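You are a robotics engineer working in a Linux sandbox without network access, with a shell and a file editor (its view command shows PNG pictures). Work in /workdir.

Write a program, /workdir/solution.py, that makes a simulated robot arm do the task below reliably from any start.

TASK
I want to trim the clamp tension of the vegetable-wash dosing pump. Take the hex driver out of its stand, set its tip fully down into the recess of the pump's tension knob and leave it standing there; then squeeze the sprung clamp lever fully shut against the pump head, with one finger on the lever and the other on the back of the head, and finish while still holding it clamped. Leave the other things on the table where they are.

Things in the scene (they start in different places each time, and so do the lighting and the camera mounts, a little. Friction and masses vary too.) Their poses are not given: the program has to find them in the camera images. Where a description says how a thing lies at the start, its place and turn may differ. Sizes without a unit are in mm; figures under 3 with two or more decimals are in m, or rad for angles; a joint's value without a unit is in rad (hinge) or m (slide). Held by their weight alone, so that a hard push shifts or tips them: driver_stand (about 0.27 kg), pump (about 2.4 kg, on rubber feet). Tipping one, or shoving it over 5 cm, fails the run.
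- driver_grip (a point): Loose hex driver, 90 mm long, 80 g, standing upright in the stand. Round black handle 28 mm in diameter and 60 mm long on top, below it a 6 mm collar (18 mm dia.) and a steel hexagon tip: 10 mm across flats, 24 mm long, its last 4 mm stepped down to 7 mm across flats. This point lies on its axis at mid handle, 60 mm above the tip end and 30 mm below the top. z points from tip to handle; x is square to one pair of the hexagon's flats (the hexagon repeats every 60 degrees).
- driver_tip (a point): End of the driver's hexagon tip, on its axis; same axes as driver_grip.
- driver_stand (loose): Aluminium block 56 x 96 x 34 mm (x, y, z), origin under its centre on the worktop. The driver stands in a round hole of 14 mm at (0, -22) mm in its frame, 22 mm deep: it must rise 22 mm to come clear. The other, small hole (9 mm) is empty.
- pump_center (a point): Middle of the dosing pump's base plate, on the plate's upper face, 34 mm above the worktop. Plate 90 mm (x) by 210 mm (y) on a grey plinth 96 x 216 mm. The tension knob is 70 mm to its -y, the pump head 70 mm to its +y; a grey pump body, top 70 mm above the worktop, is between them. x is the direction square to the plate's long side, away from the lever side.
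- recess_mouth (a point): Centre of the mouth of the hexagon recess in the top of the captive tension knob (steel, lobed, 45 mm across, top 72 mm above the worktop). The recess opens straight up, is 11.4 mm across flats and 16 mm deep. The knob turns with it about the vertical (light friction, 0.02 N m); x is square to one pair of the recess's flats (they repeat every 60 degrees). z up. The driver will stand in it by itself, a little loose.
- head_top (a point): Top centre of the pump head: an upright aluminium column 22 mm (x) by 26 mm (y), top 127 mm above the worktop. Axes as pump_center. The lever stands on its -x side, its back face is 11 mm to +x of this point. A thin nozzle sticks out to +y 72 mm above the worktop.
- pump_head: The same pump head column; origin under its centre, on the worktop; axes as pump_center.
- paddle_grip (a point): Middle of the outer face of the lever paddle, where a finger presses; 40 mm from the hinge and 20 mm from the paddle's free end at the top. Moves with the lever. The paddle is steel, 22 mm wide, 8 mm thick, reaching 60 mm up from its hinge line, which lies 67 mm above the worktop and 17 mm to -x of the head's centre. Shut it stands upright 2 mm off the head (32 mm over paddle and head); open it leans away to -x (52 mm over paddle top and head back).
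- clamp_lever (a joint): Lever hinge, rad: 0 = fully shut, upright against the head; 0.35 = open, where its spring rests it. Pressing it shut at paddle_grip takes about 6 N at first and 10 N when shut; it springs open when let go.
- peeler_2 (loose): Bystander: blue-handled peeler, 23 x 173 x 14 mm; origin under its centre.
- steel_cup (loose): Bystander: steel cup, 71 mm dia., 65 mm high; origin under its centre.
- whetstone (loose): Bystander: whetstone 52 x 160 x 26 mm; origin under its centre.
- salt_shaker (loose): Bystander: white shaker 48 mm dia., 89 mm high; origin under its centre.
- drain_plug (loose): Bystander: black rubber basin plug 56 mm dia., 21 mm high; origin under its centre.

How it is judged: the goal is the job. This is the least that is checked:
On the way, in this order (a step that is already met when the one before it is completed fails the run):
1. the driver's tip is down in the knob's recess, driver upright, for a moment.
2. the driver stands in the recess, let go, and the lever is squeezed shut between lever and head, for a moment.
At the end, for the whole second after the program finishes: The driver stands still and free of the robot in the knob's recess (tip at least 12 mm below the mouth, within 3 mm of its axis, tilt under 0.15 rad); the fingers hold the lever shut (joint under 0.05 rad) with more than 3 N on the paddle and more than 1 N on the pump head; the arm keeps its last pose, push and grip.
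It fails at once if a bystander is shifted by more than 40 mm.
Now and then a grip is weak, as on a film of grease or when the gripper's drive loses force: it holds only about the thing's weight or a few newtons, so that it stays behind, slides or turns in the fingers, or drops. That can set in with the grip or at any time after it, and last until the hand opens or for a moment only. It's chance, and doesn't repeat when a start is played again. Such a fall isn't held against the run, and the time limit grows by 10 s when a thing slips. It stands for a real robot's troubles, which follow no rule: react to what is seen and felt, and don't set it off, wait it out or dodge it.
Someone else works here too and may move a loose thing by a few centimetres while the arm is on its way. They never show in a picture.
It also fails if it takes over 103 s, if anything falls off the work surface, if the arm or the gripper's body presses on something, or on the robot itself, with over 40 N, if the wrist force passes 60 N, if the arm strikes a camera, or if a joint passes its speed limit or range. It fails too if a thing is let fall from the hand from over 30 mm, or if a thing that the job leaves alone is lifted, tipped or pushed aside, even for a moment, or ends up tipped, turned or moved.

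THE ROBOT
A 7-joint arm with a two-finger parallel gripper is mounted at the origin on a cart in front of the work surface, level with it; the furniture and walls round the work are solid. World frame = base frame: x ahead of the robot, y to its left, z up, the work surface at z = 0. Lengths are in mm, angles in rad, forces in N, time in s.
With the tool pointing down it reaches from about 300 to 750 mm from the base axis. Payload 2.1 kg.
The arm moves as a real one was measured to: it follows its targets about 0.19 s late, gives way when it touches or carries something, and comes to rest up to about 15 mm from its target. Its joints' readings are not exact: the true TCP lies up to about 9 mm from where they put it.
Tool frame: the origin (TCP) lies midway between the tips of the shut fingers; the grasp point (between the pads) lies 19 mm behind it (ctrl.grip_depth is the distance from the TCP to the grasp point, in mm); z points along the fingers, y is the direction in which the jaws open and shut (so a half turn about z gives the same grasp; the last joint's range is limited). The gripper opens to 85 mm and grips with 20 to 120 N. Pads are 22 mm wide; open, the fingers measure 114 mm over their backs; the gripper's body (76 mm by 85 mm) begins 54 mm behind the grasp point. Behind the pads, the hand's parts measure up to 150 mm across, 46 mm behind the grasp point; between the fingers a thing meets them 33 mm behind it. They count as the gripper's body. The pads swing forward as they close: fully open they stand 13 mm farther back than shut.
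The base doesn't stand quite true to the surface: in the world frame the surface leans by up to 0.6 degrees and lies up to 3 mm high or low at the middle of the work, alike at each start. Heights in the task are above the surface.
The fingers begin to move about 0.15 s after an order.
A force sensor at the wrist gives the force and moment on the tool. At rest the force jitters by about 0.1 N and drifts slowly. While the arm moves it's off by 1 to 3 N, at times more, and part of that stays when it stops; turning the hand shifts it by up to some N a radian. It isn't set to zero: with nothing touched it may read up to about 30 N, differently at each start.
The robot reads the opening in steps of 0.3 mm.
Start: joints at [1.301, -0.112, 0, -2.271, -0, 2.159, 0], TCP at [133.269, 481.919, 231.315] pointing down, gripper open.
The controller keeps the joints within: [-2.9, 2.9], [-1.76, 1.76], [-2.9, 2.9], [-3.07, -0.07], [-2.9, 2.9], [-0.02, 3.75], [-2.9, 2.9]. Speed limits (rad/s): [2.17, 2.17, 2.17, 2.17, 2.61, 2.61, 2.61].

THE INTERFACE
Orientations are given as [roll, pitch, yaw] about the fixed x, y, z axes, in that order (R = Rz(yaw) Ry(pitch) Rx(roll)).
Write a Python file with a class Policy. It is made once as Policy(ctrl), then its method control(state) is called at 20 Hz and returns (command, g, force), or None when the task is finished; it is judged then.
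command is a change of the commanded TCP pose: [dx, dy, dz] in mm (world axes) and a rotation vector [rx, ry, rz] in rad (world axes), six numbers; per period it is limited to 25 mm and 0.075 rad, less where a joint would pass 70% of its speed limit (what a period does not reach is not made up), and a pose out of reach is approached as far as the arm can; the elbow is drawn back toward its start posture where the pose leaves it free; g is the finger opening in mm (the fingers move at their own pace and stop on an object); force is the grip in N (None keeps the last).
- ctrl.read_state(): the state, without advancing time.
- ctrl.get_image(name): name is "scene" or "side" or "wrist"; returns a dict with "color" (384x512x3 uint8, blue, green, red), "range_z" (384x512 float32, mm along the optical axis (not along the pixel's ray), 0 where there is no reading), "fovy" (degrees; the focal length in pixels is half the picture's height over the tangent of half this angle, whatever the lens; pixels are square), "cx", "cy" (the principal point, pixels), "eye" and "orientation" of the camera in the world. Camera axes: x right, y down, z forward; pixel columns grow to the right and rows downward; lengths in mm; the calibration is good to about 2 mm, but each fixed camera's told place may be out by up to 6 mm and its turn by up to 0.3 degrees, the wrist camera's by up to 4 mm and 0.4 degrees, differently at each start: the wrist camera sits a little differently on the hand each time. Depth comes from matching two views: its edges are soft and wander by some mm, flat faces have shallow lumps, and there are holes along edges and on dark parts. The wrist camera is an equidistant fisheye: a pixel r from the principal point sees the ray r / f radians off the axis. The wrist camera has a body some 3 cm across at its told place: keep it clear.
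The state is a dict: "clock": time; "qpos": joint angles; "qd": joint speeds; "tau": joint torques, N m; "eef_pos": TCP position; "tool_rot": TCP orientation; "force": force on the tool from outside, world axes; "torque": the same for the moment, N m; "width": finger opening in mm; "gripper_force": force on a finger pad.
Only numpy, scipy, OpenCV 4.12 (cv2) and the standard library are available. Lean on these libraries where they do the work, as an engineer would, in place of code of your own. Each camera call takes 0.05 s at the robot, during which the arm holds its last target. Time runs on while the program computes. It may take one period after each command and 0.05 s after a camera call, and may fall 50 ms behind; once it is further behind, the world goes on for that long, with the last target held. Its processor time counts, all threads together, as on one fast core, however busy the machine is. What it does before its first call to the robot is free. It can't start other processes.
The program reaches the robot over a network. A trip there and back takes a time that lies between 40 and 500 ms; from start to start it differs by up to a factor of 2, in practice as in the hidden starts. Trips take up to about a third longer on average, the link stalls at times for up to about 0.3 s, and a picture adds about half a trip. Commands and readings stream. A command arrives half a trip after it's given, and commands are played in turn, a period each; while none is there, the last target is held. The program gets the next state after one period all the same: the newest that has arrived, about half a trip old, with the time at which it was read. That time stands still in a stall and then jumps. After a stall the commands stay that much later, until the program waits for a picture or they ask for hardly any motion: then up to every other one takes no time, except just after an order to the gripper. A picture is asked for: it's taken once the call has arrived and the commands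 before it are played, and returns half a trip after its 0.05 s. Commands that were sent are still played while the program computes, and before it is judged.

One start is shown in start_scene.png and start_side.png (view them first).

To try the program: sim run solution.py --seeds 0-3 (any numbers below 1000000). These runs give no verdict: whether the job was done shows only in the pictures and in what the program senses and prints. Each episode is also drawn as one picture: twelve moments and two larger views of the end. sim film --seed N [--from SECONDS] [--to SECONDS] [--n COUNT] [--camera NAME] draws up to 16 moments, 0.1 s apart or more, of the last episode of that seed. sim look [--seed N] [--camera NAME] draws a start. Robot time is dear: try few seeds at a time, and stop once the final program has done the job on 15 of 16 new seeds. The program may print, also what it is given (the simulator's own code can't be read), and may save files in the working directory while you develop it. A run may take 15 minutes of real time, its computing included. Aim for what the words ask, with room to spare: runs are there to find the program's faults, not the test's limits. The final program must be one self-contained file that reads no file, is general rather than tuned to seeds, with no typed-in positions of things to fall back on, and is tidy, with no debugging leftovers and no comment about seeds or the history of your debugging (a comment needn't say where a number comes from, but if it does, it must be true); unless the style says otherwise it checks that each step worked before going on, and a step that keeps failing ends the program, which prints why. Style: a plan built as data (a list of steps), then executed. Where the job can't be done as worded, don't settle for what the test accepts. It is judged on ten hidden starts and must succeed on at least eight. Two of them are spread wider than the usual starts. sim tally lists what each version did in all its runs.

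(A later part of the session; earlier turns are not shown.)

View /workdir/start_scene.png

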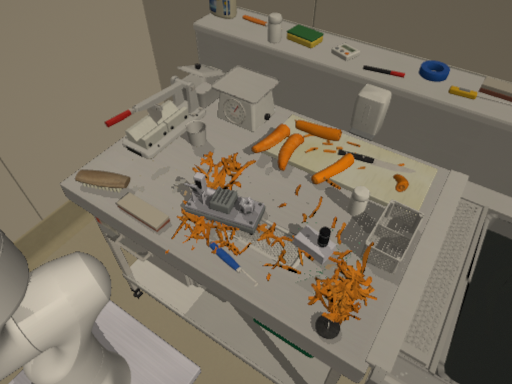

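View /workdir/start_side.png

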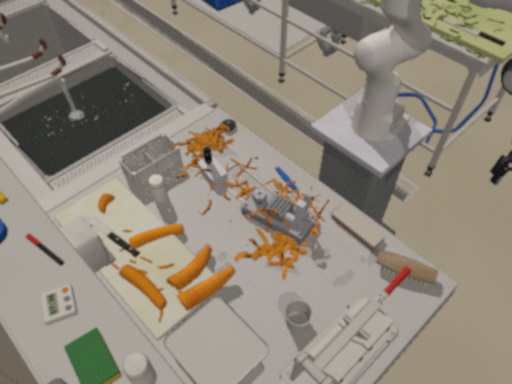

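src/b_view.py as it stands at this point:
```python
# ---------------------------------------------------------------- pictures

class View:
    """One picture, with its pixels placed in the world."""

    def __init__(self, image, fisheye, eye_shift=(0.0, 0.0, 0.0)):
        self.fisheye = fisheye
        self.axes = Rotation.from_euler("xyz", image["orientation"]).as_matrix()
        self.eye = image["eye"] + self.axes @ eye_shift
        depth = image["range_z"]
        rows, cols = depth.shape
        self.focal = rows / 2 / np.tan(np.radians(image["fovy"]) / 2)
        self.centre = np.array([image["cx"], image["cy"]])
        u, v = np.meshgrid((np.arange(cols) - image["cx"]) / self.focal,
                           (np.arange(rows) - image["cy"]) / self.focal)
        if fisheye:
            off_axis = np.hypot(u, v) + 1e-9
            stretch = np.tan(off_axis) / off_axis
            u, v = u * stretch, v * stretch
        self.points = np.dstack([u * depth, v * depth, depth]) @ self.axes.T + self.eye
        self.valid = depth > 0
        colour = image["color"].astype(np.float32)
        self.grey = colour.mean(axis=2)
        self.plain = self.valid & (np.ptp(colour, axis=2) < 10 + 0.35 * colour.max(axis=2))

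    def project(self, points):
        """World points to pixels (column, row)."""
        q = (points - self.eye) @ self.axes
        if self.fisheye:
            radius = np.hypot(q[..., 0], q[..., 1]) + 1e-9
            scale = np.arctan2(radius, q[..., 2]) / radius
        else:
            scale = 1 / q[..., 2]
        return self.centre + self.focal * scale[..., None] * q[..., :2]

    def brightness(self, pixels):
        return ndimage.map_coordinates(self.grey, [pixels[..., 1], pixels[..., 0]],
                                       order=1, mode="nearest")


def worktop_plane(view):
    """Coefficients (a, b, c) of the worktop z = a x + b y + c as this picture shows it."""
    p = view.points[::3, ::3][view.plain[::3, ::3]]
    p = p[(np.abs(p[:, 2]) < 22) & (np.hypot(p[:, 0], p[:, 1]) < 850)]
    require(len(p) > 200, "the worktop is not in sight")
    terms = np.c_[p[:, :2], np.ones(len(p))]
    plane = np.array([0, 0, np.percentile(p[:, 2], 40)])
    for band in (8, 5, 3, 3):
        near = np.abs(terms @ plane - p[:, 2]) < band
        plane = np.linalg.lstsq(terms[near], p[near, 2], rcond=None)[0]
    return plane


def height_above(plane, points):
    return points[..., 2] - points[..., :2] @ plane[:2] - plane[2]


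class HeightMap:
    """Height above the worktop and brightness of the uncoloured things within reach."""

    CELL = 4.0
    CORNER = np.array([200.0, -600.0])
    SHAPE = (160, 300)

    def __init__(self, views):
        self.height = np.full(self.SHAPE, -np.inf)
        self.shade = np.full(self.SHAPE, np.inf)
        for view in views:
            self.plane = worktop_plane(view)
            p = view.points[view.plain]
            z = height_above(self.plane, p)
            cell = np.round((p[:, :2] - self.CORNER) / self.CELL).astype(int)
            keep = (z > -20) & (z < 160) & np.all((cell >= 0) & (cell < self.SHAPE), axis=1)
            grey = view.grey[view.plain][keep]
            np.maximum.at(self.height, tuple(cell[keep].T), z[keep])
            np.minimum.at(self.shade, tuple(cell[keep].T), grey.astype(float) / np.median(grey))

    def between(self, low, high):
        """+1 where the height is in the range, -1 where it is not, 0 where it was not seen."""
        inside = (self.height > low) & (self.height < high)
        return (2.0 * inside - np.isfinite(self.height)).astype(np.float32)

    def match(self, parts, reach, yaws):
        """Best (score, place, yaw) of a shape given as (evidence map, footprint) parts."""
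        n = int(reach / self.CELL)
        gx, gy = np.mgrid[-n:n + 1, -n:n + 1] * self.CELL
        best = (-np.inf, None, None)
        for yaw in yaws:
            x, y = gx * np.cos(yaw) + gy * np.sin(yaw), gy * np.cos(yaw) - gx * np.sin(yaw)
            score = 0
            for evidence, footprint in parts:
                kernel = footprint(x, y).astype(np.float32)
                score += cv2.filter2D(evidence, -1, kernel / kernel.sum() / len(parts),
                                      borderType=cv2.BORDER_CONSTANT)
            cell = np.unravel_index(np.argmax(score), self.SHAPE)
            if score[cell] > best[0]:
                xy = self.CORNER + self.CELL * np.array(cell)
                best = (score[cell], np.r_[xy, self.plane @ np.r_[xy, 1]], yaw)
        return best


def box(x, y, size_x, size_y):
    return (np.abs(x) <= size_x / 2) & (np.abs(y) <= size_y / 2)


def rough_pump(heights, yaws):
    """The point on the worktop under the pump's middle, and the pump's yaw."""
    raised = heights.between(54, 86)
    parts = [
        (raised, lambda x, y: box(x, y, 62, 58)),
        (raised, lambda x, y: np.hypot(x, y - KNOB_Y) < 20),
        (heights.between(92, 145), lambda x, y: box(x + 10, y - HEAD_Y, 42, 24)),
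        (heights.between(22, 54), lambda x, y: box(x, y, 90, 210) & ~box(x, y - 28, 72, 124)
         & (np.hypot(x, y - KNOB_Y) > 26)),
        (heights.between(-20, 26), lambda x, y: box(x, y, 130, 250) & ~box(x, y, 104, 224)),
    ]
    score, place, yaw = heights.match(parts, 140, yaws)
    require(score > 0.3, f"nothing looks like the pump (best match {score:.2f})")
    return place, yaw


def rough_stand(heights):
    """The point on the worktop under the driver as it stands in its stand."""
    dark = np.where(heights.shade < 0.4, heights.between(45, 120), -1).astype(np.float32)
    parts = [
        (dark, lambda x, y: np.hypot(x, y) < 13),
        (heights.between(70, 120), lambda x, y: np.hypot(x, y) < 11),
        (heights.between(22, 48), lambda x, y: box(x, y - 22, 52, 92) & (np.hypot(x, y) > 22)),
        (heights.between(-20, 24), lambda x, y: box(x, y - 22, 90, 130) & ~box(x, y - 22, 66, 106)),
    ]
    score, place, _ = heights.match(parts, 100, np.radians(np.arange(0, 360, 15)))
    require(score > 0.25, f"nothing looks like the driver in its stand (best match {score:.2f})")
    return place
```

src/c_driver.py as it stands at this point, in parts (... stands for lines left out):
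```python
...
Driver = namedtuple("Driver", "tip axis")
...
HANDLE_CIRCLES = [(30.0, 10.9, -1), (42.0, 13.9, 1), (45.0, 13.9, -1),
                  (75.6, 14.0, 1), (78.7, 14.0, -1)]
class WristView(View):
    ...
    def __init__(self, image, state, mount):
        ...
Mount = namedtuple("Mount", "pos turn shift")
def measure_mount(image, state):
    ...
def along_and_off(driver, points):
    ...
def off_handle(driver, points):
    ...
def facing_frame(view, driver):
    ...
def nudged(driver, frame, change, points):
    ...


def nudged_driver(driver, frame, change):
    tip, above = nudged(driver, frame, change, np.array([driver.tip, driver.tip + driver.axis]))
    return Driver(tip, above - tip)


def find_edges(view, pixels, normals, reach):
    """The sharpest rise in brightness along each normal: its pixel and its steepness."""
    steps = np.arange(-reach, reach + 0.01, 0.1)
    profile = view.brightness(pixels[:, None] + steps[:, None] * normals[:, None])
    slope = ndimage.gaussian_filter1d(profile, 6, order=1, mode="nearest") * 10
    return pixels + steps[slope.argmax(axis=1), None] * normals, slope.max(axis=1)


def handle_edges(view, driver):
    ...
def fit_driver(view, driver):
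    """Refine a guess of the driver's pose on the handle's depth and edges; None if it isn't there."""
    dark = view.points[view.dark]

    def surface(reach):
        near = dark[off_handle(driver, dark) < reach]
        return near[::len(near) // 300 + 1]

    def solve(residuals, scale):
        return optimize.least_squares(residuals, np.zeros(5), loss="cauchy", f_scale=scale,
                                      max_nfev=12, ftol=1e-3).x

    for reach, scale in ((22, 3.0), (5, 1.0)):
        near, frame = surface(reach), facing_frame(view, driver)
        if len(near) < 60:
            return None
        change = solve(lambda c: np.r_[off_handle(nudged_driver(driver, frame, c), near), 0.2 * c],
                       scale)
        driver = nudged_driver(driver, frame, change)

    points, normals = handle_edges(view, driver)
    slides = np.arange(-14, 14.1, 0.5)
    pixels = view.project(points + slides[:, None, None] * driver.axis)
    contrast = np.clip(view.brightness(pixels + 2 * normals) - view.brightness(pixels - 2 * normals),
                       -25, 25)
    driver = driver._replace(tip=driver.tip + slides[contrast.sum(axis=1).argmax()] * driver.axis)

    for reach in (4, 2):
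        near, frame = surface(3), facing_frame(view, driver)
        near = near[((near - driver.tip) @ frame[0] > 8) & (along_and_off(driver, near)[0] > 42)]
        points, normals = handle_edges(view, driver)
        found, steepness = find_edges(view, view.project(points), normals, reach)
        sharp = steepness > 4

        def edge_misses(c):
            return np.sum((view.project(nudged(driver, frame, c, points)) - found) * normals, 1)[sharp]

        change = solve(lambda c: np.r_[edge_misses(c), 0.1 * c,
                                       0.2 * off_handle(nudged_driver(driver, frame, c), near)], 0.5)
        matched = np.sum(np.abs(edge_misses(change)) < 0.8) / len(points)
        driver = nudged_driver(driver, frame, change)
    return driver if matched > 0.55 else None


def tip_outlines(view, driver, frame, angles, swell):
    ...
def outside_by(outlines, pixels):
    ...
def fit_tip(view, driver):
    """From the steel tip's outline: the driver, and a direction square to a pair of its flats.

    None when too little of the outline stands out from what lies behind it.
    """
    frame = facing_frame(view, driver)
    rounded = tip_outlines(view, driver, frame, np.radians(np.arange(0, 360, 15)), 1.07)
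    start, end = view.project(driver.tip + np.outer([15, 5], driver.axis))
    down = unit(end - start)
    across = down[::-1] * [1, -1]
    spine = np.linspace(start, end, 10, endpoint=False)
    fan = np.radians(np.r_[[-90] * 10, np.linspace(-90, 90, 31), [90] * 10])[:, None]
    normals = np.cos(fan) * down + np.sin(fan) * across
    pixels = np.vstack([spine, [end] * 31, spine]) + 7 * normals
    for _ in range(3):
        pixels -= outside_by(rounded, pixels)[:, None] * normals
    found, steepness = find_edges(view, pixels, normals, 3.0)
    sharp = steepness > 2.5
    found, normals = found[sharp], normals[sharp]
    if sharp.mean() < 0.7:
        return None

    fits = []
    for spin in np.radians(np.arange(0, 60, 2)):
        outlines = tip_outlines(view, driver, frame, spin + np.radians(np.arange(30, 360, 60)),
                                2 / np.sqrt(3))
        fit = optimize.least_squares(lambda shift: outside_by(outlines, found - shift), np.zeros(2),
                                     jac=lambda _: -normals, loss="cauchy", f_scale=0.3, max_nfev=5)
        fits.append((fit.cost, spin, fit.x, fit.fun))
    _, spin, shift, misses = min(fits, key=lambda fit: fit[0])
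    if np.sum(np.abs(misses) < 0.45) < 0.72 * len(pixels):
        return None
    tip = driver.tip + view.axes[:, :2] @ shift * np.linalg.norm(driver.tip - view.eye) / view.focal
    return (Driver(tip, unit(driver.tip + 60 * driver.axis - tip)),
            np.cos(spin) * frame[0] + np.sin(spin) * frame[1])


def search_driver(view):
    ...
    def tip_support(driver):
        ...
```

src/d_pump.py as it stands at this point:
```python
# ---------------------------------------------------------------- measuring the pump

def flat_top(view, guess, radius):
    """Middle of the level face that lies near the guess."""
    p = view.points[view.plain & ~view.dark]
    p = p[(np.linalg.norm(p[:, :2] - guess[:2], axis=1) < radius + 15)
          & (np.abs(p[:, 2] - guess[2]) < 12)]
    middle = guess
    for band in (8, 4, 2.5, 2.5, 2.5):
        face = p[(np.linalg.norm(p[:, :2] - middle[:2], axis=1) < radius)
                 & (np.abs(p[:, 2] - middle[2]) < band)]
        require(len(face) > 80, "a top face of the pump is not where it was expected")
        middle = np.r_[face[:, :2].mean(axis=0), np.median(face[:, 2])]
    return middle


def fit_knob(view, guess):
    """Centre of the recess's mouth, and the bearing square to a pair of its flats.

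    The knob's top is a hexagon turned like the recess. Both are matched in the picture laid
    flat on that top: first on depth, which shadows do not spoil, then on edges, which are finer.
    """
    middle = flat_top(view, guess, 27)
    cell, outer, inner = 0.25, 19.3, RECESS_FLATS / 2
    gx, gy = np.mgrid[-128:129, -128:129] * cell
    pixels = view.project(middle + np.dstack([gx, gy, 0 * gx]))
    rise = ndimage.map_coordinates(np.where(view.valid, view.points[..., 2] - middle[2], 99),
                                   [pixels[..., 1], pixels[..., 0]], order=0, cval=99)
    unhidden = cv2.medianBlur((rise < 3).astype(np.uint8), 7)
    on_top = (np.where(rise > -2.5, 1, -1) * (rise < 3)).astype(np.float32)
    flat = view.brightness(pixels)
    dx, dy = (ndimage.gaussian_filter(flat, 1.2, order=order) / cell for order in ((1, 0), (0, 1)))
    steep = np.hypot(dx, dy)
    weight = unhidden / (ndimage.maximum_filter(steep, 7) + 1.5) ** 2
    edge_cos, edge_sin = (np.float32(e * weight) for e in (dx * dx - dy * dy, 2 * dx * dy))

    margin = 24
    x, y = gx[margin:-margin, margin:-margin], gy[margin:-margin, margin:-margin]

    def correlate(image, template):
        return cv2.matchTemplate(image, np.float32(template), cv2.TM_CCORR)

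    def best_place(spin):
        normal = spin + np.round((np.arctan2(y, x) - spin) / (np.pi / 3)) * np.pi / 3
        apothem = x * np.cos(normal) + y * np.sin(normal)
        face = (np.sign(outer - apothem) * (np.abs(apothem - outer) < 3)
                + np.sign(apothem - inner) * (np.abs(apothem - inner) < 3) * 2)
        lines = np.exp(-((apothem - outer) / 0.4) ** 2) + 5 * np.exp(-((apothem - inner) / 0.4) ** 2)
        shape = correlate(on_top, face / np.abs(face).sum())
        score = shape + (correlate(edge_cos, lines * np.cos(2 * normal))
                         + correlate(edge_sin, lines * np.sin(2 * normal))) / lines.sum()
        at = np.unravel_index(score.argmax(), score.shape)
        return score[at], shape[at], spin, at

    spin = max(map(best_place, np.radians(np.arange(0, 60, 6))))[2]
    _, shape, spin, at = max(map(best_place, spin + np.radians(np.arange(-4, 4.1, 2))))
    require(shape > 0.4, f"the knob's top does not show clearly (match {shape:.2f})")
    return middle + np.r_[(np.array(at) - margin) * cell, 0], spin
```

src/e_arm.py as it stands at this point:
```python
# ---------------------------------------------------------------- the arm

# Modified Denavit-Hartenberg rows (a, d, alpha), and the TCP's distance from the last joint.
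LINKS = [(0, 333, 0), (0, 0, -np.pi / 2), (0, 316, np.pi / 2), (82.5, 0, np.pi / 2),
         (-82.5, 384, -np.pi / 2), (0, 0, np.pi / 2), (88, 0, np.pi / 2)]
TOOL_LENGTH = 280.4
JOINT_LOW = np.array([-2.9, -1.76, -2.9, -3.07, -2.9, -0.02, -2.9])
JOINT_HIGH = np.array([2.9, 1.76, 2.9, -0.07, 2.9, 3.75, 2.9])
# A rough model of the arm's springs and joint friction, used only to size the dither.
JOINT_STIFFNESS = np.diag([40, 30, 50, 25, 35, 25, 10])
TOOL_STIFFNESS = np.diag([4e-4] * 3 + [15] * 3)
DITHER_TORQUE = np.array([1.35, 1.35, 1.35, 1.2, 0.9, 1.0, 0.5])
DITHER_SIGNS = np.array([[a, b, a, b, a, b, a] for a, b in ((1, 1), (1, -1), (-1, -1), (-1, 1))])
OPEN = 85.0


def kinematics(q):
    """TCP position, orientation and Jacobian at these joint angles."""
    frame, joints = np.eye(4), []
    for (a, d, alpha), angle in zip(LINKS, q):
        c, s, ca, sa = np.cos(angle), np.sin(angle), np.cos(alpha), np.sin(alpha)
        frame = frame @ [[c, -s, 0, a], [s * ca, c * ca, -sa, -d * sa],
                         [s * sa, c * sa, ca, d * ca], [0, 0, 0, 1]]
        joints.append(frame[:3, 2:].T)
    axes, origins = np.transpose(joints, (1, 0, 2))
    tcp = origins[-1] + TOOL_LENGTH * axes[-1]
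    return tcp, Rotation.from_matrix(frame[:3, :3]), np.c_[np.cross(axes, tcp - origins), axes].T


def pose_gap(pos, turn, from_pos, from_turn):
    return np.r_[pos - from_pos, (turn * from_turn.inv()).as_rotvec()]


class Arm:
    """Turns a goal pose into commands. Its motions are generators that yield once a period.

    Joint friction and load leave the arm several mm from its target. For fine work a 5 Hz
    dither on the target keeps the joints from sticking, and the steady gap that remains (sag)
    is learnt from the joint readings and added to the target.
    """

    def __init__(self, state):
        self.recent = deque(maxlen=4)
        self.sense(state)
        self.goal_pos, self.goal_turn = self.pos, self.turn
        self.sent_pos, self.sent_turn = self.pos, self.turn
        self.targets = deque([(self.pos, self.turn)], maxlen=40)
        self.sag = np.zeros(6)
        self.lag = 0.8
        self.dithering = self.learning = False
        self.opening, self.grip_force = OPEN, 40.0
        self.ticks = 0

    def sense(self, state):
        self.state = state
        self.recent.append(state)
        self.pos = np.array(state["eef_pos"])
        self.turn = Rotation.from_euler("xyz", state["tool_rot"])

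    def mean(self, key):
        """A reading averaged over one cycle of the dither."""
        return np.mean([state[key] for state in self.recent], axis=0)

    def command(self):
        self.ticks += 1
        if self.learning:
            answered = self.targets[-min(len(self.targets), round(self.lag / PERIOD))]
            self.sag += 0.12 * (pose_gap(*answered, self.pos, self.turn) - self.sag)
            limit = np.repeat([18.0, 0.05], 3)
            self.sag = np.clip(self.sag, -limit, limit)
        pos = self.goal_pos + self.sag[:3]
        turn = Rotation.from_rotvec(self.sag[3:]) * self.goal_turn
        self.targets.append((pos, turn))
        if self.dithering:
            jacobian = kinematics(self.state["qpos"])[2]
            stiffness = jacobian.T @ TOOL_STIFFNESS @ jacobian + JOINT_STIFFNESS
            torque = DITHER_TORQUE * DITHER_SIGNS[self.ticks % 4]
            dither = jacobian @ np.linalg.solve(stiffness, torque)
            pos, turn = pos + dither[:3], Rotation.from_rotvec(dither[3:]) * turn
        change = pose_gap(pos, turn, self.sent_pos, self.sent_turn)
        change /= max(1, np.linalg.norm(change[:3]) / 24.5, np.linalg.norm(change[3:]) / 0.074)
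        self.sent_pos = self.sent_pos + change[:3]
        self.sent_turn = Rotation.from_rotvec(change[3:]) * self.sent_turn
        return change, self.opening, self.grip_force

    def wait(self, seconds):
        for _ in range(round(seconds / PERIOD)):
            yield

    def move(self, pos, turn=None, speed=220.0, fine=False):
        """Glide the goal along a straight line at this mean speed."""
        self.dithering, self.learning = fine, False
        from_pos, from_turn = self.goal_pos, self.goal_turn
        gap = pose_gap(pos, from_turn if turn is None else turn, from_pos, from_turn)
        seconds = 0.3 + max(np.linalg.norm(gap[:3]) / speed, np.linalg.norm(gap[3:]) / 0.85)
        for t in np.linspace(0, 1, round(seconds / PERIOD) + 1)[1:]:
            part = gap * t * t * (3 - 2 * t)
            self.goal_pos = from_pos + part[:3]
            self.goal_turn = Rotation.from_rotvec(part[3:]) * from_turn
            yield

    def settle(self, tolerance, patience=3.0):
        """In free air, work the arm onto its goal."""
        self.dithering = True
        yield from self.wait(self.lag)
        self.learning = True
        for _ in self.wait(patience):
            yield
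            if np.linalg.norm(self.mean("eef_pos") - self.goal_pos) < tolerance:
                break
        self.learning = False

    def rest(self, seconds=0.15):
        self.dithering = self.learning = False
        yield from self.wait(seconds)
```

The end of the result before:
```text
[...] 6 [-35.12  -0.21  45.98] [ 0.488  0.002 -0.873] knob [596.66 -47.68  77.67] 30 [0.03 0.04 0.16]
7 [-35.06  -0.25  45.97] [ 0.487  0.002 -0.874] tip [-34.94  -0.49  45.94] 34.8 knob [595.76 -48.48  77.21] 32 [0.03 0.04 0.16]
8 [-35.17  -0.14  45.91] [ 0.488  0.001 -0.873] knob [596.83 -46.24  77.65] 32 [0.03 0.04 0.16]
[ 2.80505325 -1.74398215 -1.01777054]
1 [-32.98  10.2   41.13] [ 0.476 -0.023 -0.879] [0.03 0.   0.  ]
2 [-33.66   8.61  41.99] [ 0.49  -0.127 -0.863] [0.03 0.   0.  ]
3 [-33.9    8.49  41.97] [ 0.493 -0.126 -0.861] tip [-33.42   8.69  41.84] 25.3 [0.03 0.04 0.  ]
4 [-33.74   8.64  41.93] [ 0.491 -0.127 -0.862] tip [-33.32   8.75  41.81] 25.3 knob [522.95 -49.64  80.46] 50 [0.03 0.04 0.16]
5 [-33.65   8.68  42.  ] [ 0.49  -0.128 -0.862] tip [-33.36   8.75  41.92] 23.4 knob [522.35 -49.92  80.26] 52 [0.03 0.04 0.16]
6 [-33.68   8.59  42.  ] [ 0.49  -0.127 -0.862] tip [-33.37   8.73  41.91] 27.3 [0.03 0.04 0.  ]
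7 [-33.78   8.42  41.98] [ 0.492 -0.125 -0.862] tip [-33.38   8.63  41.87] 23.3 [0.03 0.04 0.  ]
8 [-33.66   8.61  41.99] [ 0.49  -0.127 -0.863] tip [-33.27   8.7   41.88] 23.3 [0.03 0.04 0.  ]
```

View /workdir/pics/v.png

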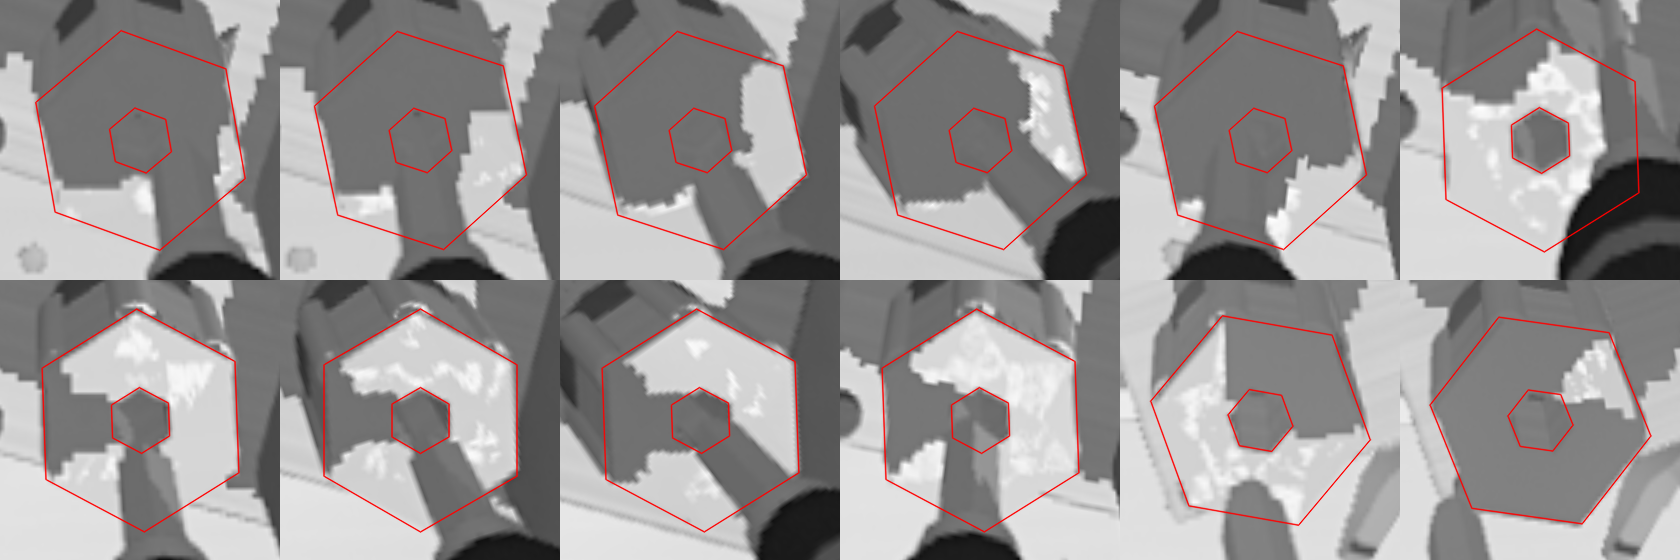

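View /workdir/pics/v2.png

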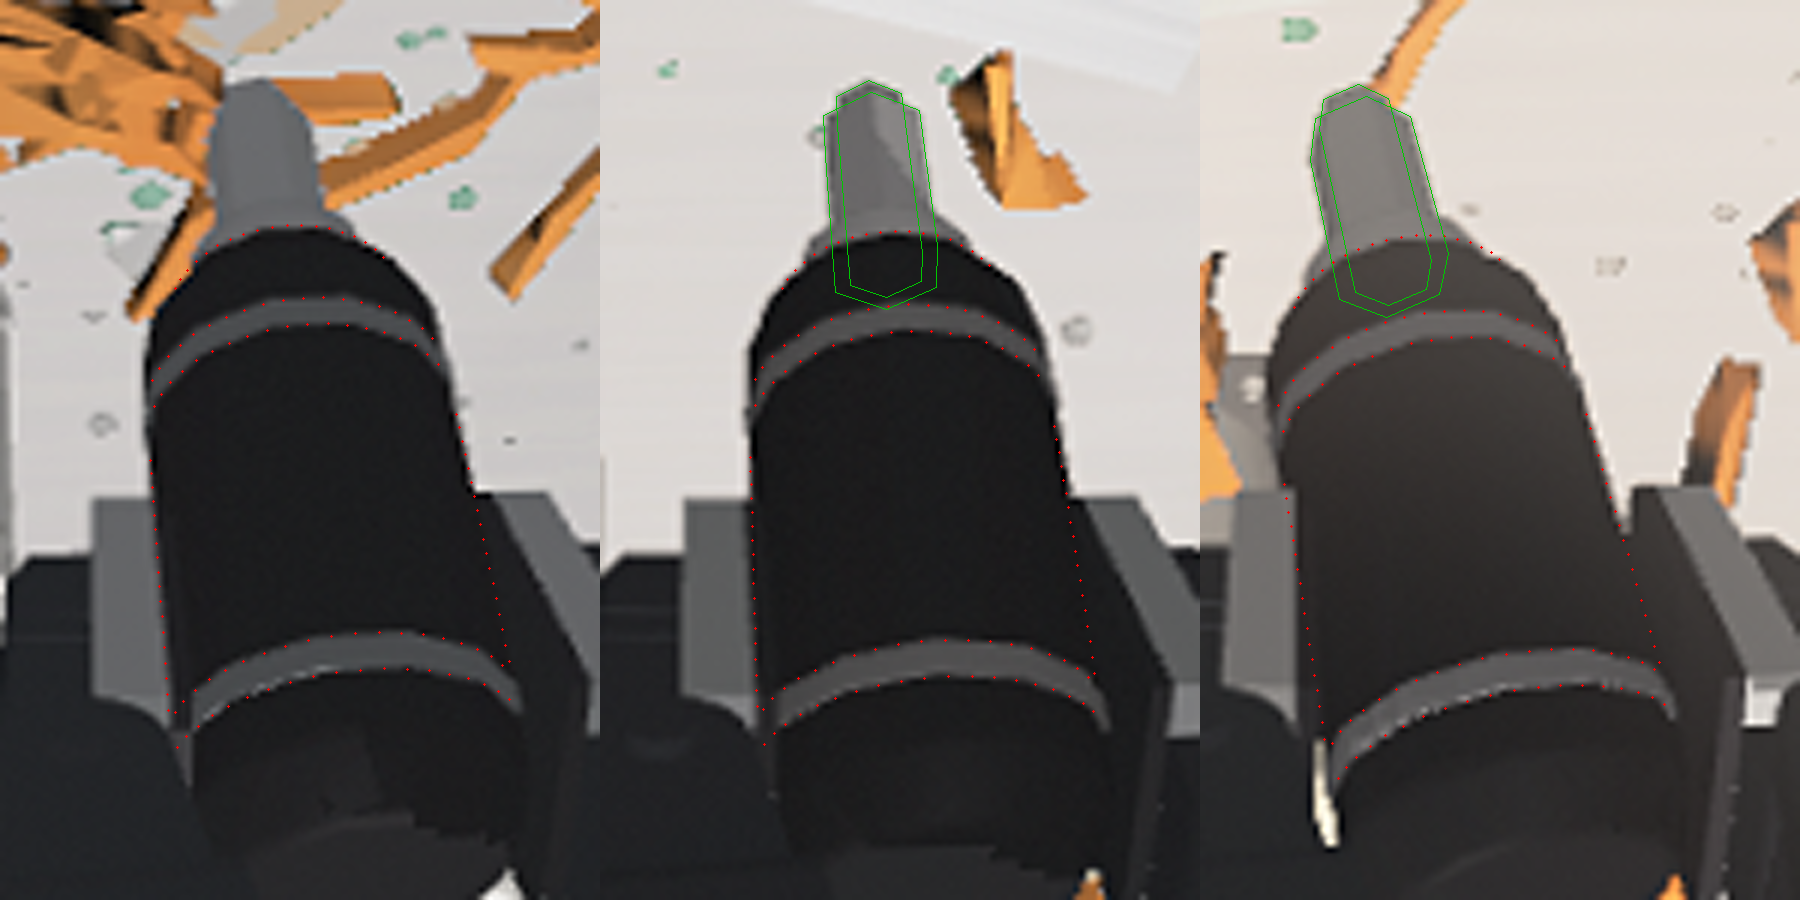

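```bash
cd /workdir; python3 - <<'E'
def sub(f,a,b):
    s=open(f).read();assert a in s,(f,a);open(f,'w').write(s.replace(a,b))
f='src/b_view.py'
sub(f,'''        colour = image["color"].astype(np.float32)
''','''        self.colour = colour = image["color"].astype(np.float32)
''')
sub(f,'''
    def brightness(self, pixels):
        return ndimage.map_coordinates(self.grey, [pixels[..., 1], pixels[..., 0]],
                                       order=1, mode="nearest")
''','''

def sample(picture, pixels, order=1):
    return ndimage.map_coordinates(picture, [pixels[..., 1], pixels[..., 0]],
                                   order=order, mode="nearest")
''')
f='src/c_driver.py'
sub(f,'def find_edges(view,','def find_edges(picture,')
sub(f,'profile = view.brightness(','profile = sample(picture, ')
sub(f,'''    contrast = np.clip(view.brightness(pixels + 2 * normals) - view.brightness(pixels - 2 * normals),
                       -25, 25)
    driver = driver._replace(tip=driver.tip + slides[contrast.sum(axis=1).argmax()] * driver.axis)
''','''    contrast = sample(view.grey, pixels + 2 * normals) - sample(view.grey, pixels - 2 * normals)
    slide = slides[np.clip(contrast, -25, 25).sum(axis=1).argmax()]
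    driver = driver._replace(tip=driver.tip + slide * driver.axis)
''')
sub(f,'find_edges(view, view.project','find_edges(view.grey, view.project')
sub(f,'''    found, steepness = find_edges(view, pixels, normals, 3.0)
    sharp = steepness > 2.5
''','''    steel = np.median(view.colour[spine[:, 1].astype(int), spine[:, 0].astype(int)], axis=0)
    found, steepness = find_edges(np.linalg.norm(view.colour - steel, axis=2), pixels, normals, 3.0)
    sharp = steepness > 4
''')
f='src/d_pump.py'
sub(f,'''ndimage.map_coordinates(np.where(view.valid, view.points[..., 2] - middle[2], 99),
                                   [pixels[..., 1], pixels[..., 0]], order=0, cval=99)''','''sample(np.where(view.valid, view.points[..., 2] - middle[2], 99), pixels, order=0)''')
sub(f,'view.brightness(pixels)','sample(view.grey, pixels)')
f='src/e_arm.py'
s=open(f).read()
s=s[:s.index('class Arm:')]+'''def to_polar(p):
    return np.array([np.hypot(p[0], p[1]), bearing(p), p[2]])


class Arm:
    """Turns a goal pose into commands. Its motions are generators that yield once a period.

    Joint friction and load leave the arm several mm from its target. For fine work a 5 Hz
    dither on the target keeps the joints from sticking, and the steady gap that remains (sag)
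    is learnt from the joint readings and added to the target.
    """

    def __init__(self, state):
        self.recent = deque(maxlen=4)
        self.sense(state)
        self.goal_pos, self.goal_turn = self.pos, self.turn
        self.sent_pos, self.sent_turn = self.pos, self.turn
        self.sag = np.zeros(6)
        self.past_sag = deque([self.sag] * 40, maxlen=40)
        self.lag = 0.8
        self.dithering = self.learning = False
        self.opening, self.grip_force = OPEN, 40.0
        self.ticks = 0

    def sense(self, state):
        self.state = state
        self.recent.append(state)
        self.pos = self.mean("eef_pos")
        self.turn = Rotation.from_euler("xyz", state["tool_rot"])

    def mean(self, key):
        """A reading averaged over one cycle of the dither."""
        return np.mean([state[key] for state in self.recent], axis=0)

    def learn_sag(self):
        """Integrate the pose error, less the corrections that are still on their way."""
        ago = round(self.lag / PERIOD)
        under_way = self.sag - np.mean(list(self.past_sag)[-ago - 5:-ago + 4], axis=0)
        error = pose_gap(self.goal_pos, self.goal_turn, self.pos, self.turn)
        limit = np.repeat([25.0, 0.1], 3)
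        self.sag = np.clip(self.sag + 0.2 * (error - under_way), -limit, limit)

    def command(self):
        self.ticks += 1
        if self.learning:
            self.learn_sag()
        self.past_sag.append(self.sag)
        jacobian = kinematics(self.state["qpos"])[2]
        extra = self.sag
        if self.dithering:
            stiffness = jacobian.T @ TOOL_STIFFNESS @ jacobian + JOINT_STIFFNESS
            torque = DITHER_TORQUE * DITHER_SIGNS[self.ticks % 4]
            extra = extra + jacobian @ np.linalg.solve(stiffness, torque)
        change = pose_gap(self.goal_pos + extra[:3], Rotation.from_rotvec(extra[3:]) * self.goal_turn,
                          self.sent_pos, self.sent_turn)
        # Stay inside the controller's limits: what it cuts off would be lost unnoticed.
        change /= max(1, np.linalg.norm(change[:3]) / 24.5, np.linalg.norm(change[3:]) / 0.074,
                      np.abs(np.linalg.pinv(jacobian) @ change).max() / 0.065)
        self.sent_pos = self.sent_pos + change[:3]
        self.sent_turn = Rotation.from_rotvec(change[3:]) * self.sent_turn
        return change, self.opening, self.grip_force

    def wait(self, seconds):
        for _ in range(round(seconds / PERIOD)):
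            yield

    def move(self, pos, turn=None, speed=250.0, fine=False):
        """Glide the goal to a pose at this mean speed, on an arc about the base."""
        self.dithering, self.learning = fine, False
        start, end, from_turn = to_polar(self.goal_pos), to_polar(pos), self.goal_turn
        gap = pose_gap(pos, from_turn if turn is None else turn, self.goal_pos, from_turn)
        seconds = 0.3 + max(np.linalg.norm(gap[:3]) / speed, np.linalg.norm(gap[3:]) / 0.75)
        for t in np.linspace(0, 1, round(seconds / PERIOD) + 1)[1:]:
            share = t * t * (3 - 2 * t)
            radius, angle, z = start + share * (end - start)
            self.goal_pos = radius * heading(angle) + z * UP
            self.goal_turn = Rotation.from_rotvec(share * gap[3:]) * from_turn
            yield

    def settle(self, tolerance, patience=2.5):
        """In free air, work the arm onto its goal."""
        self.dithering = True
        yield from self.wait(self.lag)
        self.learning = True
        errors = deque([np.inf], maxlen=4)
        for _ in self.wait(patience):
            yield
            errors.append(np.linalg.norm(self.pos - self.goal_pos))
            if max(errors) < tolerance:
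                break
        self.learning = False

    def approach(self, pos, turn, tolerance, speed=45.0):
        """A fine move among things; on touching one it backs off and fails."""
        back, untouched = (self.goal_pos, self.goal_turn), self.mean("force")
        for motion in (self.move(pos, turn, speed, fine=True), self.settle(tolerance)):
            for _ in motion:
                yield
                if np.linalg.norm(self.mean("force") - untouched) > 7:
                    yield from self.move(*back)
                    raise StepFailed("the hand touched something on its way in")

    def rest(self, seconds):
        self.dithering = self.learning = False
        yield from self.wait(seconds)

    def set_fingers(self, opening, force):
        """Order the fingers and wait until they have stopped."""
        self.opening, self.grip_force = opening, force
        yield from self.wait(self.lag)
        width, since = self.state["width"], self.state["clock"]
        for _ in self.wait(3):
            yield
            if abs(self.state["width"] - width) > 0.4:
                width, since = self.state["width"], self.state["clock"]
            elif self.state["clock"] - since > 0.3:
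                break


'''
open(f,'w').write(s)
E
cat > src/f_job.py <<'E'
# ---------------------------------------------------------------- the job

LEAN = 0.5           # of the hand from the driver's axis: enough for the camera to see the tip
SIDEWAYS = 1.45      # hand yaw from the outward direction; leaning outward is near a singularity
GRIP_ALONG = 68.0    # where on the driver the grasp point goes
TRAVEL_HEIGHT = 185.0


class DriverLost(StepFailed):
    """The driver is neither in the hand nor where it should be."""


def tipping(axis, onto):
    """The least rotation that takes one direction onto another."""
    return Rotation.align_vectors([onto], [axis])[0]


def tilt_of(axis):
    return np.arccos(np.clip(axis[2], -1, 1))


class Job:
    """What is known of the scene, and the actions that the plan's steps name."""

    def __init__(self, ctrl, arm):
        self.ctrl, self.arm = ctrl, arm
        self.mount = None
        self.pump = self.pump_yaw = None
        self.mouth = self.head = None
        self.driver = None      # in the world, when last known
        self.held = None        # in the tool frame, while in the hand
        self.flats = None       # square to the held driver's flats, in the tool frame
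        self.tip_correction = np.zeros(3)

    # Looking

    def look(self):
        yield from self.arm.rest(0.2)
        asked = self.arm.state["clock"]
        image = self.ctrl.get_image("wrist")
        state = self.ctrl.read_state()
        lag = np.clip(0.6 * (state["clock"] - asked) + 0.4, 0.4, 1.2)
        self.arm.lag += 0.5 * (lag - self.arm.lag)
        self.arm.recent.clear()
        self.arm.sense(state)
        self.watch_grip()
        return WristView(image, state, self.mount)

    def fixed_heights(self):
        return HeightMap([View(self.ctrl.get_image(name), False) for name in ("scene", "side")])

    def on_pump(self, x, y, z):
        return self.pump + Rotation.from_euler("z", self.pump_yaw).apply([x, y, z])

    def update_pump(self, heights):
        yaws = self.pump_yaw + np.radians(np.arange(-16, 17, 4))
        self.pump, self.pump_yaw = rough_pump(heights, yaws)

    def watch_grip(self):
        if self.held is None:
            return
        if self.arm.state["width"] < 20:
            self.held = None
            raise DriverLost("the driver slipped out of the fingers")
        self.driver = Driver(self.tip(), self.arm.turn.apply(self.held.axis))

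    def tip(self):
        return self.arm.pos + self.arm.turn.apply(self.held.tip)

    def measure_held(self, view):
        """Measure anew how the driver sits in the hand; returns how far its tip has shifted."""
        expected = Driver(view.tool_pos + view.tool_turn.apply(self.held.tip),
                          view.tool_turn.apply(self.held.axis))
        seen = fit_driver(view, expected) or search_driver(view)
        require(seen, "the driver cannot be made out in the hand")
        self.driver = seen
        before = self.held
        self.held = Driver(view.tool_turn.inv().apply(seen.tip - view.tool_pos) + self.tip_correction,
                           view.tool_turn.inv().apply(seen.axis))
        return np.linalg.norm(self.held.tip - before.tip)

    # Moving

    def travel(self, pos, turn):
        """Take the empty hand to a pose, over the top of everything."""
        arm = self.arm
        if arm.goal_pos[2] < TRAVEL_HEIGHT - 10:
            yield from arm.move(np.r_[arm.goal_pos[:2], TRAVEL_HEIGHT], speed=150)
        yield from arm.move(np.r_[pos[:2], max(pos[2], TRAVEL_HEIGHT)], turn)

    def upright_turn(self):
        """The present hand orientation, corrected so that the held driver is upright."""
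        return tipping(self.arm.goal_turn.apply(self.held.axis), UP) * self.arm.goal_turn

    def pose_for_tip(self, place, turn):
        return place - turn.apply(self.held.tip), turn

    def grip_pose(self):
        tip, axis = self.driver
        turn = tipping(UP, axis) * hand_turn(bearing(tip) + SIDEWAYS, LEAN)
        return tip + GRIP_ALONG * axis + turn.apply([0, 0, self.ctrl.grip_depth]), turn

    def feel_in(self, mouth, depth):
        """Lower the tip into a hole with a light push, circling wherever it is held up."""
        arm, turn = self.arm, self.arm.goal_turn
        arm.dithering = True
        depths = deque(maxlen=10)
        centre, circling = mouth[:2], 0.0
        for tick in range(round(14 / PERIOD)):
            tip = self.tip()
            depths.append(mouth[2] - tip[2])
            stopped = tick * PERIOD > arm.lag + 0.5 and depths[-1] - depths[0] < 0.4
            if stopped and depths[-1] > depth - 2.5:
                return
            if depths[-1] > PILOT_END + 2.5 >= depths[0]:
                centre, circling = tip[:2], 0.0
            elif stopped:
                circling += PERIOD
            if circling > 7:
                return
            swing = min(0.4 + 0.55 * circling, 3 * circling)
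            place = np.r_[centre, tip[2] - 5] + swing * heading(4.5 * circling)
            twist = Rotation.from_euler("z", 0.03 * circling * np.sin(2.6 * circling))
            arm.goal_pos, arm.goal_turn = self.pose_for_tip(place, twist * turn)
            yield

    # The steps

    def survey(self):
        self.mount = measure_mount(self.ctrl.get_image("wrist"), self.ctrl.read_state())
        heights = self.fixed_heights()
        self.pump, self.pump_yaw = rough_pump(heights, np.radians(np.arange(-180, 180, 10)))
        self.driver = Driver(rough_stand(heights) + (STAND_TOP - STAND_DEPTH) * UP, UP)
        yield

    def find_driver(self):
        if self.arm.opening < OPEN:
            self.held = None
            yield from self.arm.set_fingers(OPEN, 40)
        yield from self.travel(*self.grip_pose())
        view = yield from self.look()
        seen = fit_driver(view, self.driver) or search_driver(view)
        require(seen, "the driver is not in sight")
        self.driver = seen

    def grip_driver(self):
        arm = self.arm
        pos, turn = self.grip_pose()
        yield from arm.move(pos + 45 * UP, turn, speed=120)
        for tolerance in (2.5, 2.5, 4.0):
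            view = yield from self.look()
            seen = fit_driver(view, self.driver) or search_driver(view)
            require(seen, "the driver went out of sight")
            self.driver = seen
            pos, turn = self.grip_pose()
            if np.linalg.norm(pos - view.tool_pos) < tolerance:
                break
            if np.linalg.norm((pos - view.tool_pos)[:2]) > 15:
                yield from arm.move(np.r_[pos[:2], arm.goal_pos[2]], turn, speed=80)
            yield from arm.approach(pos, turn, 1.0)
        yield from arm.set_fingers(0, 70)
        require(22 < arm.state["width"] < 31, "the fingers did not close on the handle")
        self.held = Driver(arm.turn.inv().apply(self.driver.tip - arm.pos),
                           arm.turn.inv().apply(self.driver.axis))
        self.flats, self.tip_correction = None, np.zeros(3)

    def lift_driver(self):
        arm = self.arm
        start, rested = arm.goal_pos, self.driver.tip
        yield from arm.move(start + 13 * UP, speed=30, fine=True)
        yield from arm.wait(0.2)
        lifted_with_hand = self.held.tip
        self.measure_held((yield from self.look()))
        if (lifted_with_hand - self.held.tip) @ self.held.axis > 4:
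            yield from arm.move(arm.goal_pos - (self.driver.tip - rested)[2] * UP, speed=30)
            raise StepFailed("the driver slid in the fingers")
        yield from arm.move(start + (STAND_DEPTH + 8) * UP, speed=50, fine=True)
        place = np.r_[rested[:2], max(self.pump[2] + KNOB_TOP + 35, rested[2] + 40)]
        yield from arm.move(*self.pose_for_tip(place, self.upright_turn()), speed=120)

    def measure_tip(self):
        """Find how the hexagon is turned, trying other backgrounds until its outline shows."""
        start = self.arm.goal_pos
        for offset in ([0, 0, 0], [45, 0, 0], [-45, 0, 10], [0, -50, 30]):
            if any(offset):
                yield from self.arm.move(start + offset, speed=120)
            view = yield from self.look()
            self.measure_held(view)
            outline = fit_tip(view, self.driver)
            if outline:
                self.tip_correction = view.tool_turn.inv().apply(outline[0].tip - self.driver.tip)
                self.flats = view.tool_turn.inv().apply(outline[1])
                return
        raise StepFailed("the tip's outline does not show")

    def aim_at_recess(self):
        arm = self.arm
        knob = self.on_pump(0, KNOB_Y, KNOB_TOP)

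        def facing():
            turn = self.upright_turn()
            jaws = bearing(knob) + SIDEWAYS - np.pi / 2
            return Rotation.from_euler("z", jaws - bearing(turn.apply([0, 1, 0]))) * turn

        yield from arm.move(*self.pose_for_tip(knob + 35 * UP, facing()), speed=160)
        view = yield from self.look()
        self.update_pump(HeightMap([view]))
        self.mouth = self.on_pump(0, KNOB_Y, KNOB_TOP)
        for _ in range(4):
            self.measure_held(view)
            self.mouth, recess_flats = fit_knob(view, self.mouth)
            turn = self.upright_turn()
            twist = wrap(recess_flats - bearing(turn.apply(self.flats)), np.pi / 3)
            turn = Rotation.from_euler("z", twist) * turn
            if np.linalg.norm(self.driver.tip - self.mouth - 16 * UP) < 10 and abs(twist) < 0.12:
                yield from arm.approach(*self.pose_for_tip(self.mouth + 3 * UP, turn), 0.35, speed=25)
                return
            yield from arm.move(*self.pose_for_tip(self.mouth + 16 * UP, turn), speed=60, fine=True)
            yield from arm.settle(1.5, patience=0.6)
            view = yield from self.look()
        raise StepFailed("the tip does not come to rest over the recess")

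    def seat_driver(self):
        yield from self.feel_in(self.mouth, RECESS_DEPTH)
        self.measure_held((yield from self.look()))
        if not self.seated():
            yield from self.arm.move(self.arm.pos + (self.mouth[2] + 12 - self.driver.tip[2]) * UP,
                                     speed=40, fine=True)
            raise StepFailed("the tip did not go fully down into the recess")

    def seated(self):
        gap = self.driver.tip - self.mouth
        return (-gap[2] > RECESS_DEPTH - 2.5 and np.linalg.norm(gap[:2]) < 5
                and tilt_of(self.driver.axis) < 0.15)

    def let_go(self):
        arm = self.arm
        yield from arm.move(arm.pos - UP, arm.turn, fine=True)
        yield from arm.rest(0.1)
        self.held = None
        yield from arm.set_fingers(OPEN, 20)
        yield from arm.move(np.r_[arm.goal_pos[:2], TRAVEL_HEIGHT], speed=100)
        view = yield from self.look()
        seen = fit_driver(view, self.driver)
        self.driver = seen or self.driver
        require(seen and self.seated(), "the driver did not stay standing in the recess")

    def lever_pose(self, x, drop):
        """Hand pose with the grasp point x beyond the head's centre and drop below its top."""
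        pos = self.head + x * heading(self.pump_yaw) - (drop + self.ctrl.grip_depth) * UP
        return pos, hand_turn(self.pump_yaw + np.pi / 2)

    def straddle_lever(self):
        arm = self.arm
        if arm.opening < OPEN:
            yield from arm.set_fingers(OPEN, 40)
        self.head = self.on_pump(0, HEAD_Y, HEAD_TOP)
        yield from self.travel(*self.lever_pose(-14, 0))
        for _ in range(3):
            view = yield from self.look()
            self.update_pump(HeightMap([view]))
            self.head = flat_top(view, self.on_pump(0, HEAD_Y, HEAD_TOP), 19)
            above = self.lever_pose(-14, -25)
            if np.linalg.norm(above[0] - view.tool_pos) < 12:
                break
            yield from arm.move(*above, speed=100)
        yield from arm.approach(*self.lever_pose(-6, 17), 1.0)

    def squeeze_lever(self):
        arm = self.arm
        yield from arm.set_fingers(0, 45)
        for _ in arm.rest(1.0):
            yield
            require(abs(arm.state["width"] - CLAMPED_WIDTH + 1) < 2.2, "the lever is not shut")
            require(arm.state["gripper_force"] > 18, "the grip on the lever is weak")


Step = namedtuple("Step", "name action back_to tries")

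PLAN = [
    Step("survey", Job.survey, "survey", 3),
    Step("find driver", Job.find_driver, "find driver", 3),
    Step("grip driver", Job.grip_driver, "find driver", 4),
    Step("lift driver", Job.lift_driver, "find driver", 4),
    Step("measure tip", Job.measure_tip, "measure tip", 3),
    Step("aim at recess", Job.aim_at_recess, "aim at recess", 4),
    Step("seat driver", Job.seat_driver, "aim at recess", 4),
    Step("let go", Job.let_go, "find driver", 3),
    Step("straddle lever", Job.straddle_lever, "straddle lever", 3),
    Step("squeeze lever", Job.squeeze_lever, "straddle lever", 4),
]


def execute(plan, job):
    """Run the steps in order. A failed step sends the plan back; one out of tries ends it."""
    names = [step.name for step in plan]
    failures = Counter()
    index = 0
    while index < len(plan):
        step = plan[index]
        try:
            for _ in step.action(job):
                yield
                job.watch_grip()
            index += 1
        except StepFailed as failure:
            failures[step.name] += 1
            if failures[step.name] >= step.tries:
                print(f"Giving up: '{step.name}' failed {step.tries} times, last because {failure}.")
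                return
            back_to = "find driver" if isinstance(failure, DriverLost) else step.back_to
            print(f"'{step.name}' failed: {failure}. Going back to '{back_to}'.")
            index = names.index(back_to)
    print("Done: the driver stands in the recess and the lever is held shut.")


class Policy:
    def __init__(self, ctrl):
        self.arm = Arm(ctrl.read_state())
        self.run = execute(PLAN, Job(ctrl, self.arm))

    def control(self, state):
        self.arm.sense(state)
        try:
            next(self.run)
        except StopIteration:
            return None
        return self.arm.command()
E
cat > src/dev.txt <<'E'


import pickle, traceback
np.set_printoptions(suppress=True,linewidth=200,precision=2)
LOG=dict(ims=[],log=[],fixed=[]);CUR=['']
def _wrap(st):
    def act(job):
        CUR[0]=st.name;LOG['job']=job
        try: yield from st.action(job)
        finally:
            a=job.arm;x=''
            if st.name in('seat driver','let go'): x=f'gap {job.driver.tip-job.mouth} tilt {tilt_of(job.driver.axis):.3f}'
            elif job.held: x=f'held {job.held.tip} {job.held.axis} corr {job.tip_correction}'
            if 'lever' in st.name: x=f'yaw {job.pump_yaw:.3f} vs {bearing(job.head-job.mouth)-np.pi/2:.3f} F {a.mean("force")}'
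            print(f'{a.state["clock"]:5.1f} {st.name}: w {a.state["width"]:.1f} gf {a.state["gripper_force"]:.0f}',x)
    return st._replace(action=act)
PLAN[:]=[_wrap(s) for s in PLAN]
class _C:
    def __init__(s,c): s.c=c; s.grip_depth=c.grip_depth
    def read_state(s): return s.c.read_state()
    def get_image(s,n):
        im=s.c.get_image(n);im['state']=s.c.read_state();im['step']=CUR[0];j=LOG['job']
        im['know']={k:(tuple(v) if isinstance(v,tuple) else v) for k,v in vars(j).items() if k not in('ctrl','arm')}
        LOG['ims' if n=='wrist' else 'fixed'].append(im);return im
_P=Policy
class Policy(_P):
    def __init__(s,c): super().__init__(_C(c)); s.saved=False
    def save(s):
        n='data/r_%d.pkl'%abs(LOG['fixed'][0]['eye'][0]*1000);print(n);pickle.dump({k:v for k,v in LOG.items() if k!='job'},open(n,'wb'))
    def control(s,st):
        try: r=super().control(st)
        except Exception: print(traceback.format_exc()); r=None
        j=LOG['job'];LOG['log'].append((st,s.arm.goal_pos,s.arm.sag,CUR[0],j.tip()-j.mouth if j.held and j.mouth is not None else np.full(3,np.nan)))
        if r is None or (st['clock']>100 and not s.saved): s.save(); s.saved=True
        return r
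E
cat > mk.sh <<'E'
cat src/[a-f]_*.py > solution.py; cat solution.py src/dev.txt > dev.py
E
sh mk.sh; sim run dev.py --seeds 0-2
```

```text
seed 0: ran (50.04 s, 2.13 s of it while the program computed)
  peaks (forces smoothed over 0.04 s; joint_speed as a share of its limit): {'wrist_N': 12.88, 'joint_speed': 0.51}
  printed:
      2.7 survey: w 85.4 gf 0 
      7.2 find driver: w 84.9 gf 0 
     15.3 grip driver: w 26.2 gf 69 held [-34.59  -1.22  42.21] [ 0.48  0.   -0.88] corr [0. 0. 0.]
     18.6 lift driver: w 26.2 gf 69 held [-34.3   -0.44  41.93] [ 0.48  0.   -0.88] corr [0. 0. 0.]
     19.5 measure tip: w 26.2 gf 69 held [-34.38  -0.33  41.88] [ 0.48  0.   -0.88] corr [-0.07 -0.14  0.02]
     29.0 aim at recess: w 26.2 gf 69 held [-34.44  -0.59  42.04] [ 0.48  0.   -0.88] corr [-0.07 -0.14  0.02]
     35.4 seat driver: w 26.2 gf 69 gap [ -0.78   1.08 -16.39] tilt 0.004
     39.0 let go: w 84.9 gf 0 gap [  0.33  -0.01 -15.9 ] tilt 0.037
     46.0 straddle lever: w 84.9 gf 0 yaw -0.279 vs -0.342 F [  3.01   6.21 -10.27]
     48.3 squeeze lever: w 30.9 gf 45 yaw -0.279 vs -0.342 F [-1.34  6.89 -3.23]
    Done: the driver stands in the recess and the lever is held shut.
    data/r_725.pkl
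seed 1: ran (29.83 s, 1.77 s of it while the program computed)
  peaks (forces smoothed over 0.04 s; joint_speed as a share of its limit): {'wrist_N': 2.34, 'joint_speed': 0.42}
  printed:
      3.0 survey: w 85.4 gf 0 
      7.6 find driver: w 84.9 gf 0 
     16.5 grip driver: w 26.2 gf 69 held [-34.1   -0.58  41.67] [ 0.48 -0.   -0.88] corr [0. 0. 0.]
     19.9 lift driver: w 26.2 gf 69 held [-34.08  -0.3   41.78] [ 0.48 -0.   -0.88] corr [0. 0. 0.]
     21.0 measure tip: w 26.2 gf 69 held [-34.13  -0.15  41.75] [ 0.48 -0.   -0.88] corr [ 0.18 -0.08 -0.05]
     23.7 aim at recess: w 26.2 gf 69 held [-34.13  -0.15  41.75] [ 0.48 -0.   -0.88] corr [ 0.18 -0.08 -0.05]
    'aim at recess' failed: nothing looks like the pump (best match 0.29). Going back to 'aim at recess'.
     25.1 aim at recess: w 26.2 gf 69 held [-34.13  -0.15  41.75] [ 0.48 -0.   -0.88] corr [ 0.18 -0.08 -0.05]
    'aim at recess' failed: nothing looks like the pump (best match 0.26). Going back to 'aim at recess'.
     26.6 aim at recess: w 26.2 gf 69 held [-34.13  -0.15  41.75] [ 0.48 -0.   -0.88] corr [ 0.18 -0.08 -0.05]
    'aim at recess' failed: nothing looks like the pump (best match 0.27). Going back to 'aim at recess'.
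     28.1 aim at recess: w 26.2 gf 69 held [-34.13  -0.15  41.75] [ 0.48 -0.   -0.88] corr [ 0.18 -0.08 -0.05]
    Giving up: 'aim at recess' failed 4 times, last because nothing looks like the pump (best match 0.29).
    data/r_15444.pkl
seed 2: ran (55.73 s, 2.43 s of it while the program computed)
  peaks (forces smoothed over 0.04 s; joint_speed as a share of its limit): {'wrist_N': 3.02, 'joint_speed': 0.43}; upsets: ['pump was moved 19 mm at 6.0 s']
  printed:
      3.0 survey: w 85.4 gf 0 
      7.5 find driver: w 84.9 gf 0 
     16.6 grip driver: w 27.2 gf 27 held [-34.07  -0.05  42.31] [ 0.48 -0.   -0.88] corr [0. 0. 0.]
     20.0 lift driver: w 27.0 gf 27 held [-32.49  -0.62  43.78] [ 0.47  0.01 -0.88] corr [0. 0. 0.]
     21.0 measure tip: w 27.0 gf 27 held [-32.8   -0.71  43.76] [ 0.47  0.01 -0.88] corr [ 0.27  0.07 -0.08]
     31.7 aim at recess: w 27.0 gf 27 held [-32.48  -0.65  43.72] [ 0.47  0.01 -0.88] corr [ 0.27  0.07 -0.08]
     47.8 seat driver: w 26.2 gf 69 gap [ -0.14  -1.33 -11.66] tilt 0.143
    'seat driver' failed: the tip did not go fully down into the recess. Going back to 'aim at recess'.
     49.5 aim at recess: w 26.2 gf 69 held [-33.4   -0.25  33.79] [ 0.59  0.   -0.8 ] corr [ 0.27  0.07 -0.08]
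    'aim at recess' failed: nothing looks like the pump (best match 0.22). Going back to 'aim at recess'.
     51.0 aim at recess: w 26.2 gf 69 held [-33.4   -0.25  33.79] [ 0.59  0.   -0.8 ] corr [ 0.27  0.07 -0.08]
    'aim at recess' failed: nothing looks like the pump (best match 0.26). Going back to 'aim at recess'.
     52.5 aim at recess: w 26.2 gf 69 held [-33.4   -0.25  33.79] [ 0.59  0.   -0.8 ] corr [ 0.27  0.07 -0.08]
    'aim at recess' failed: nothing looks like the pump (best match 0.23). Going back to 'aim at recess'.
     54.0 aim at recess: w 26.2 gf 69 held [-33.4   -0.25  33.79] [ 0.59  0.   -0.8 ] corr [ 0.27  0.07 -0.08]
    Giving up: 'aim at recess' failed 4 times, last because nothing looks like the pump (best match 0.25).
    data/r_5392.pkl
seed 0 drawn, picture: /workdir/pics/film_14_0.png
seed 1 drawn, picture: /workdir/pics/film_14_1.png
seed 2 drawn, picture: /workdir/pics/film_14_2.png
3 run
```

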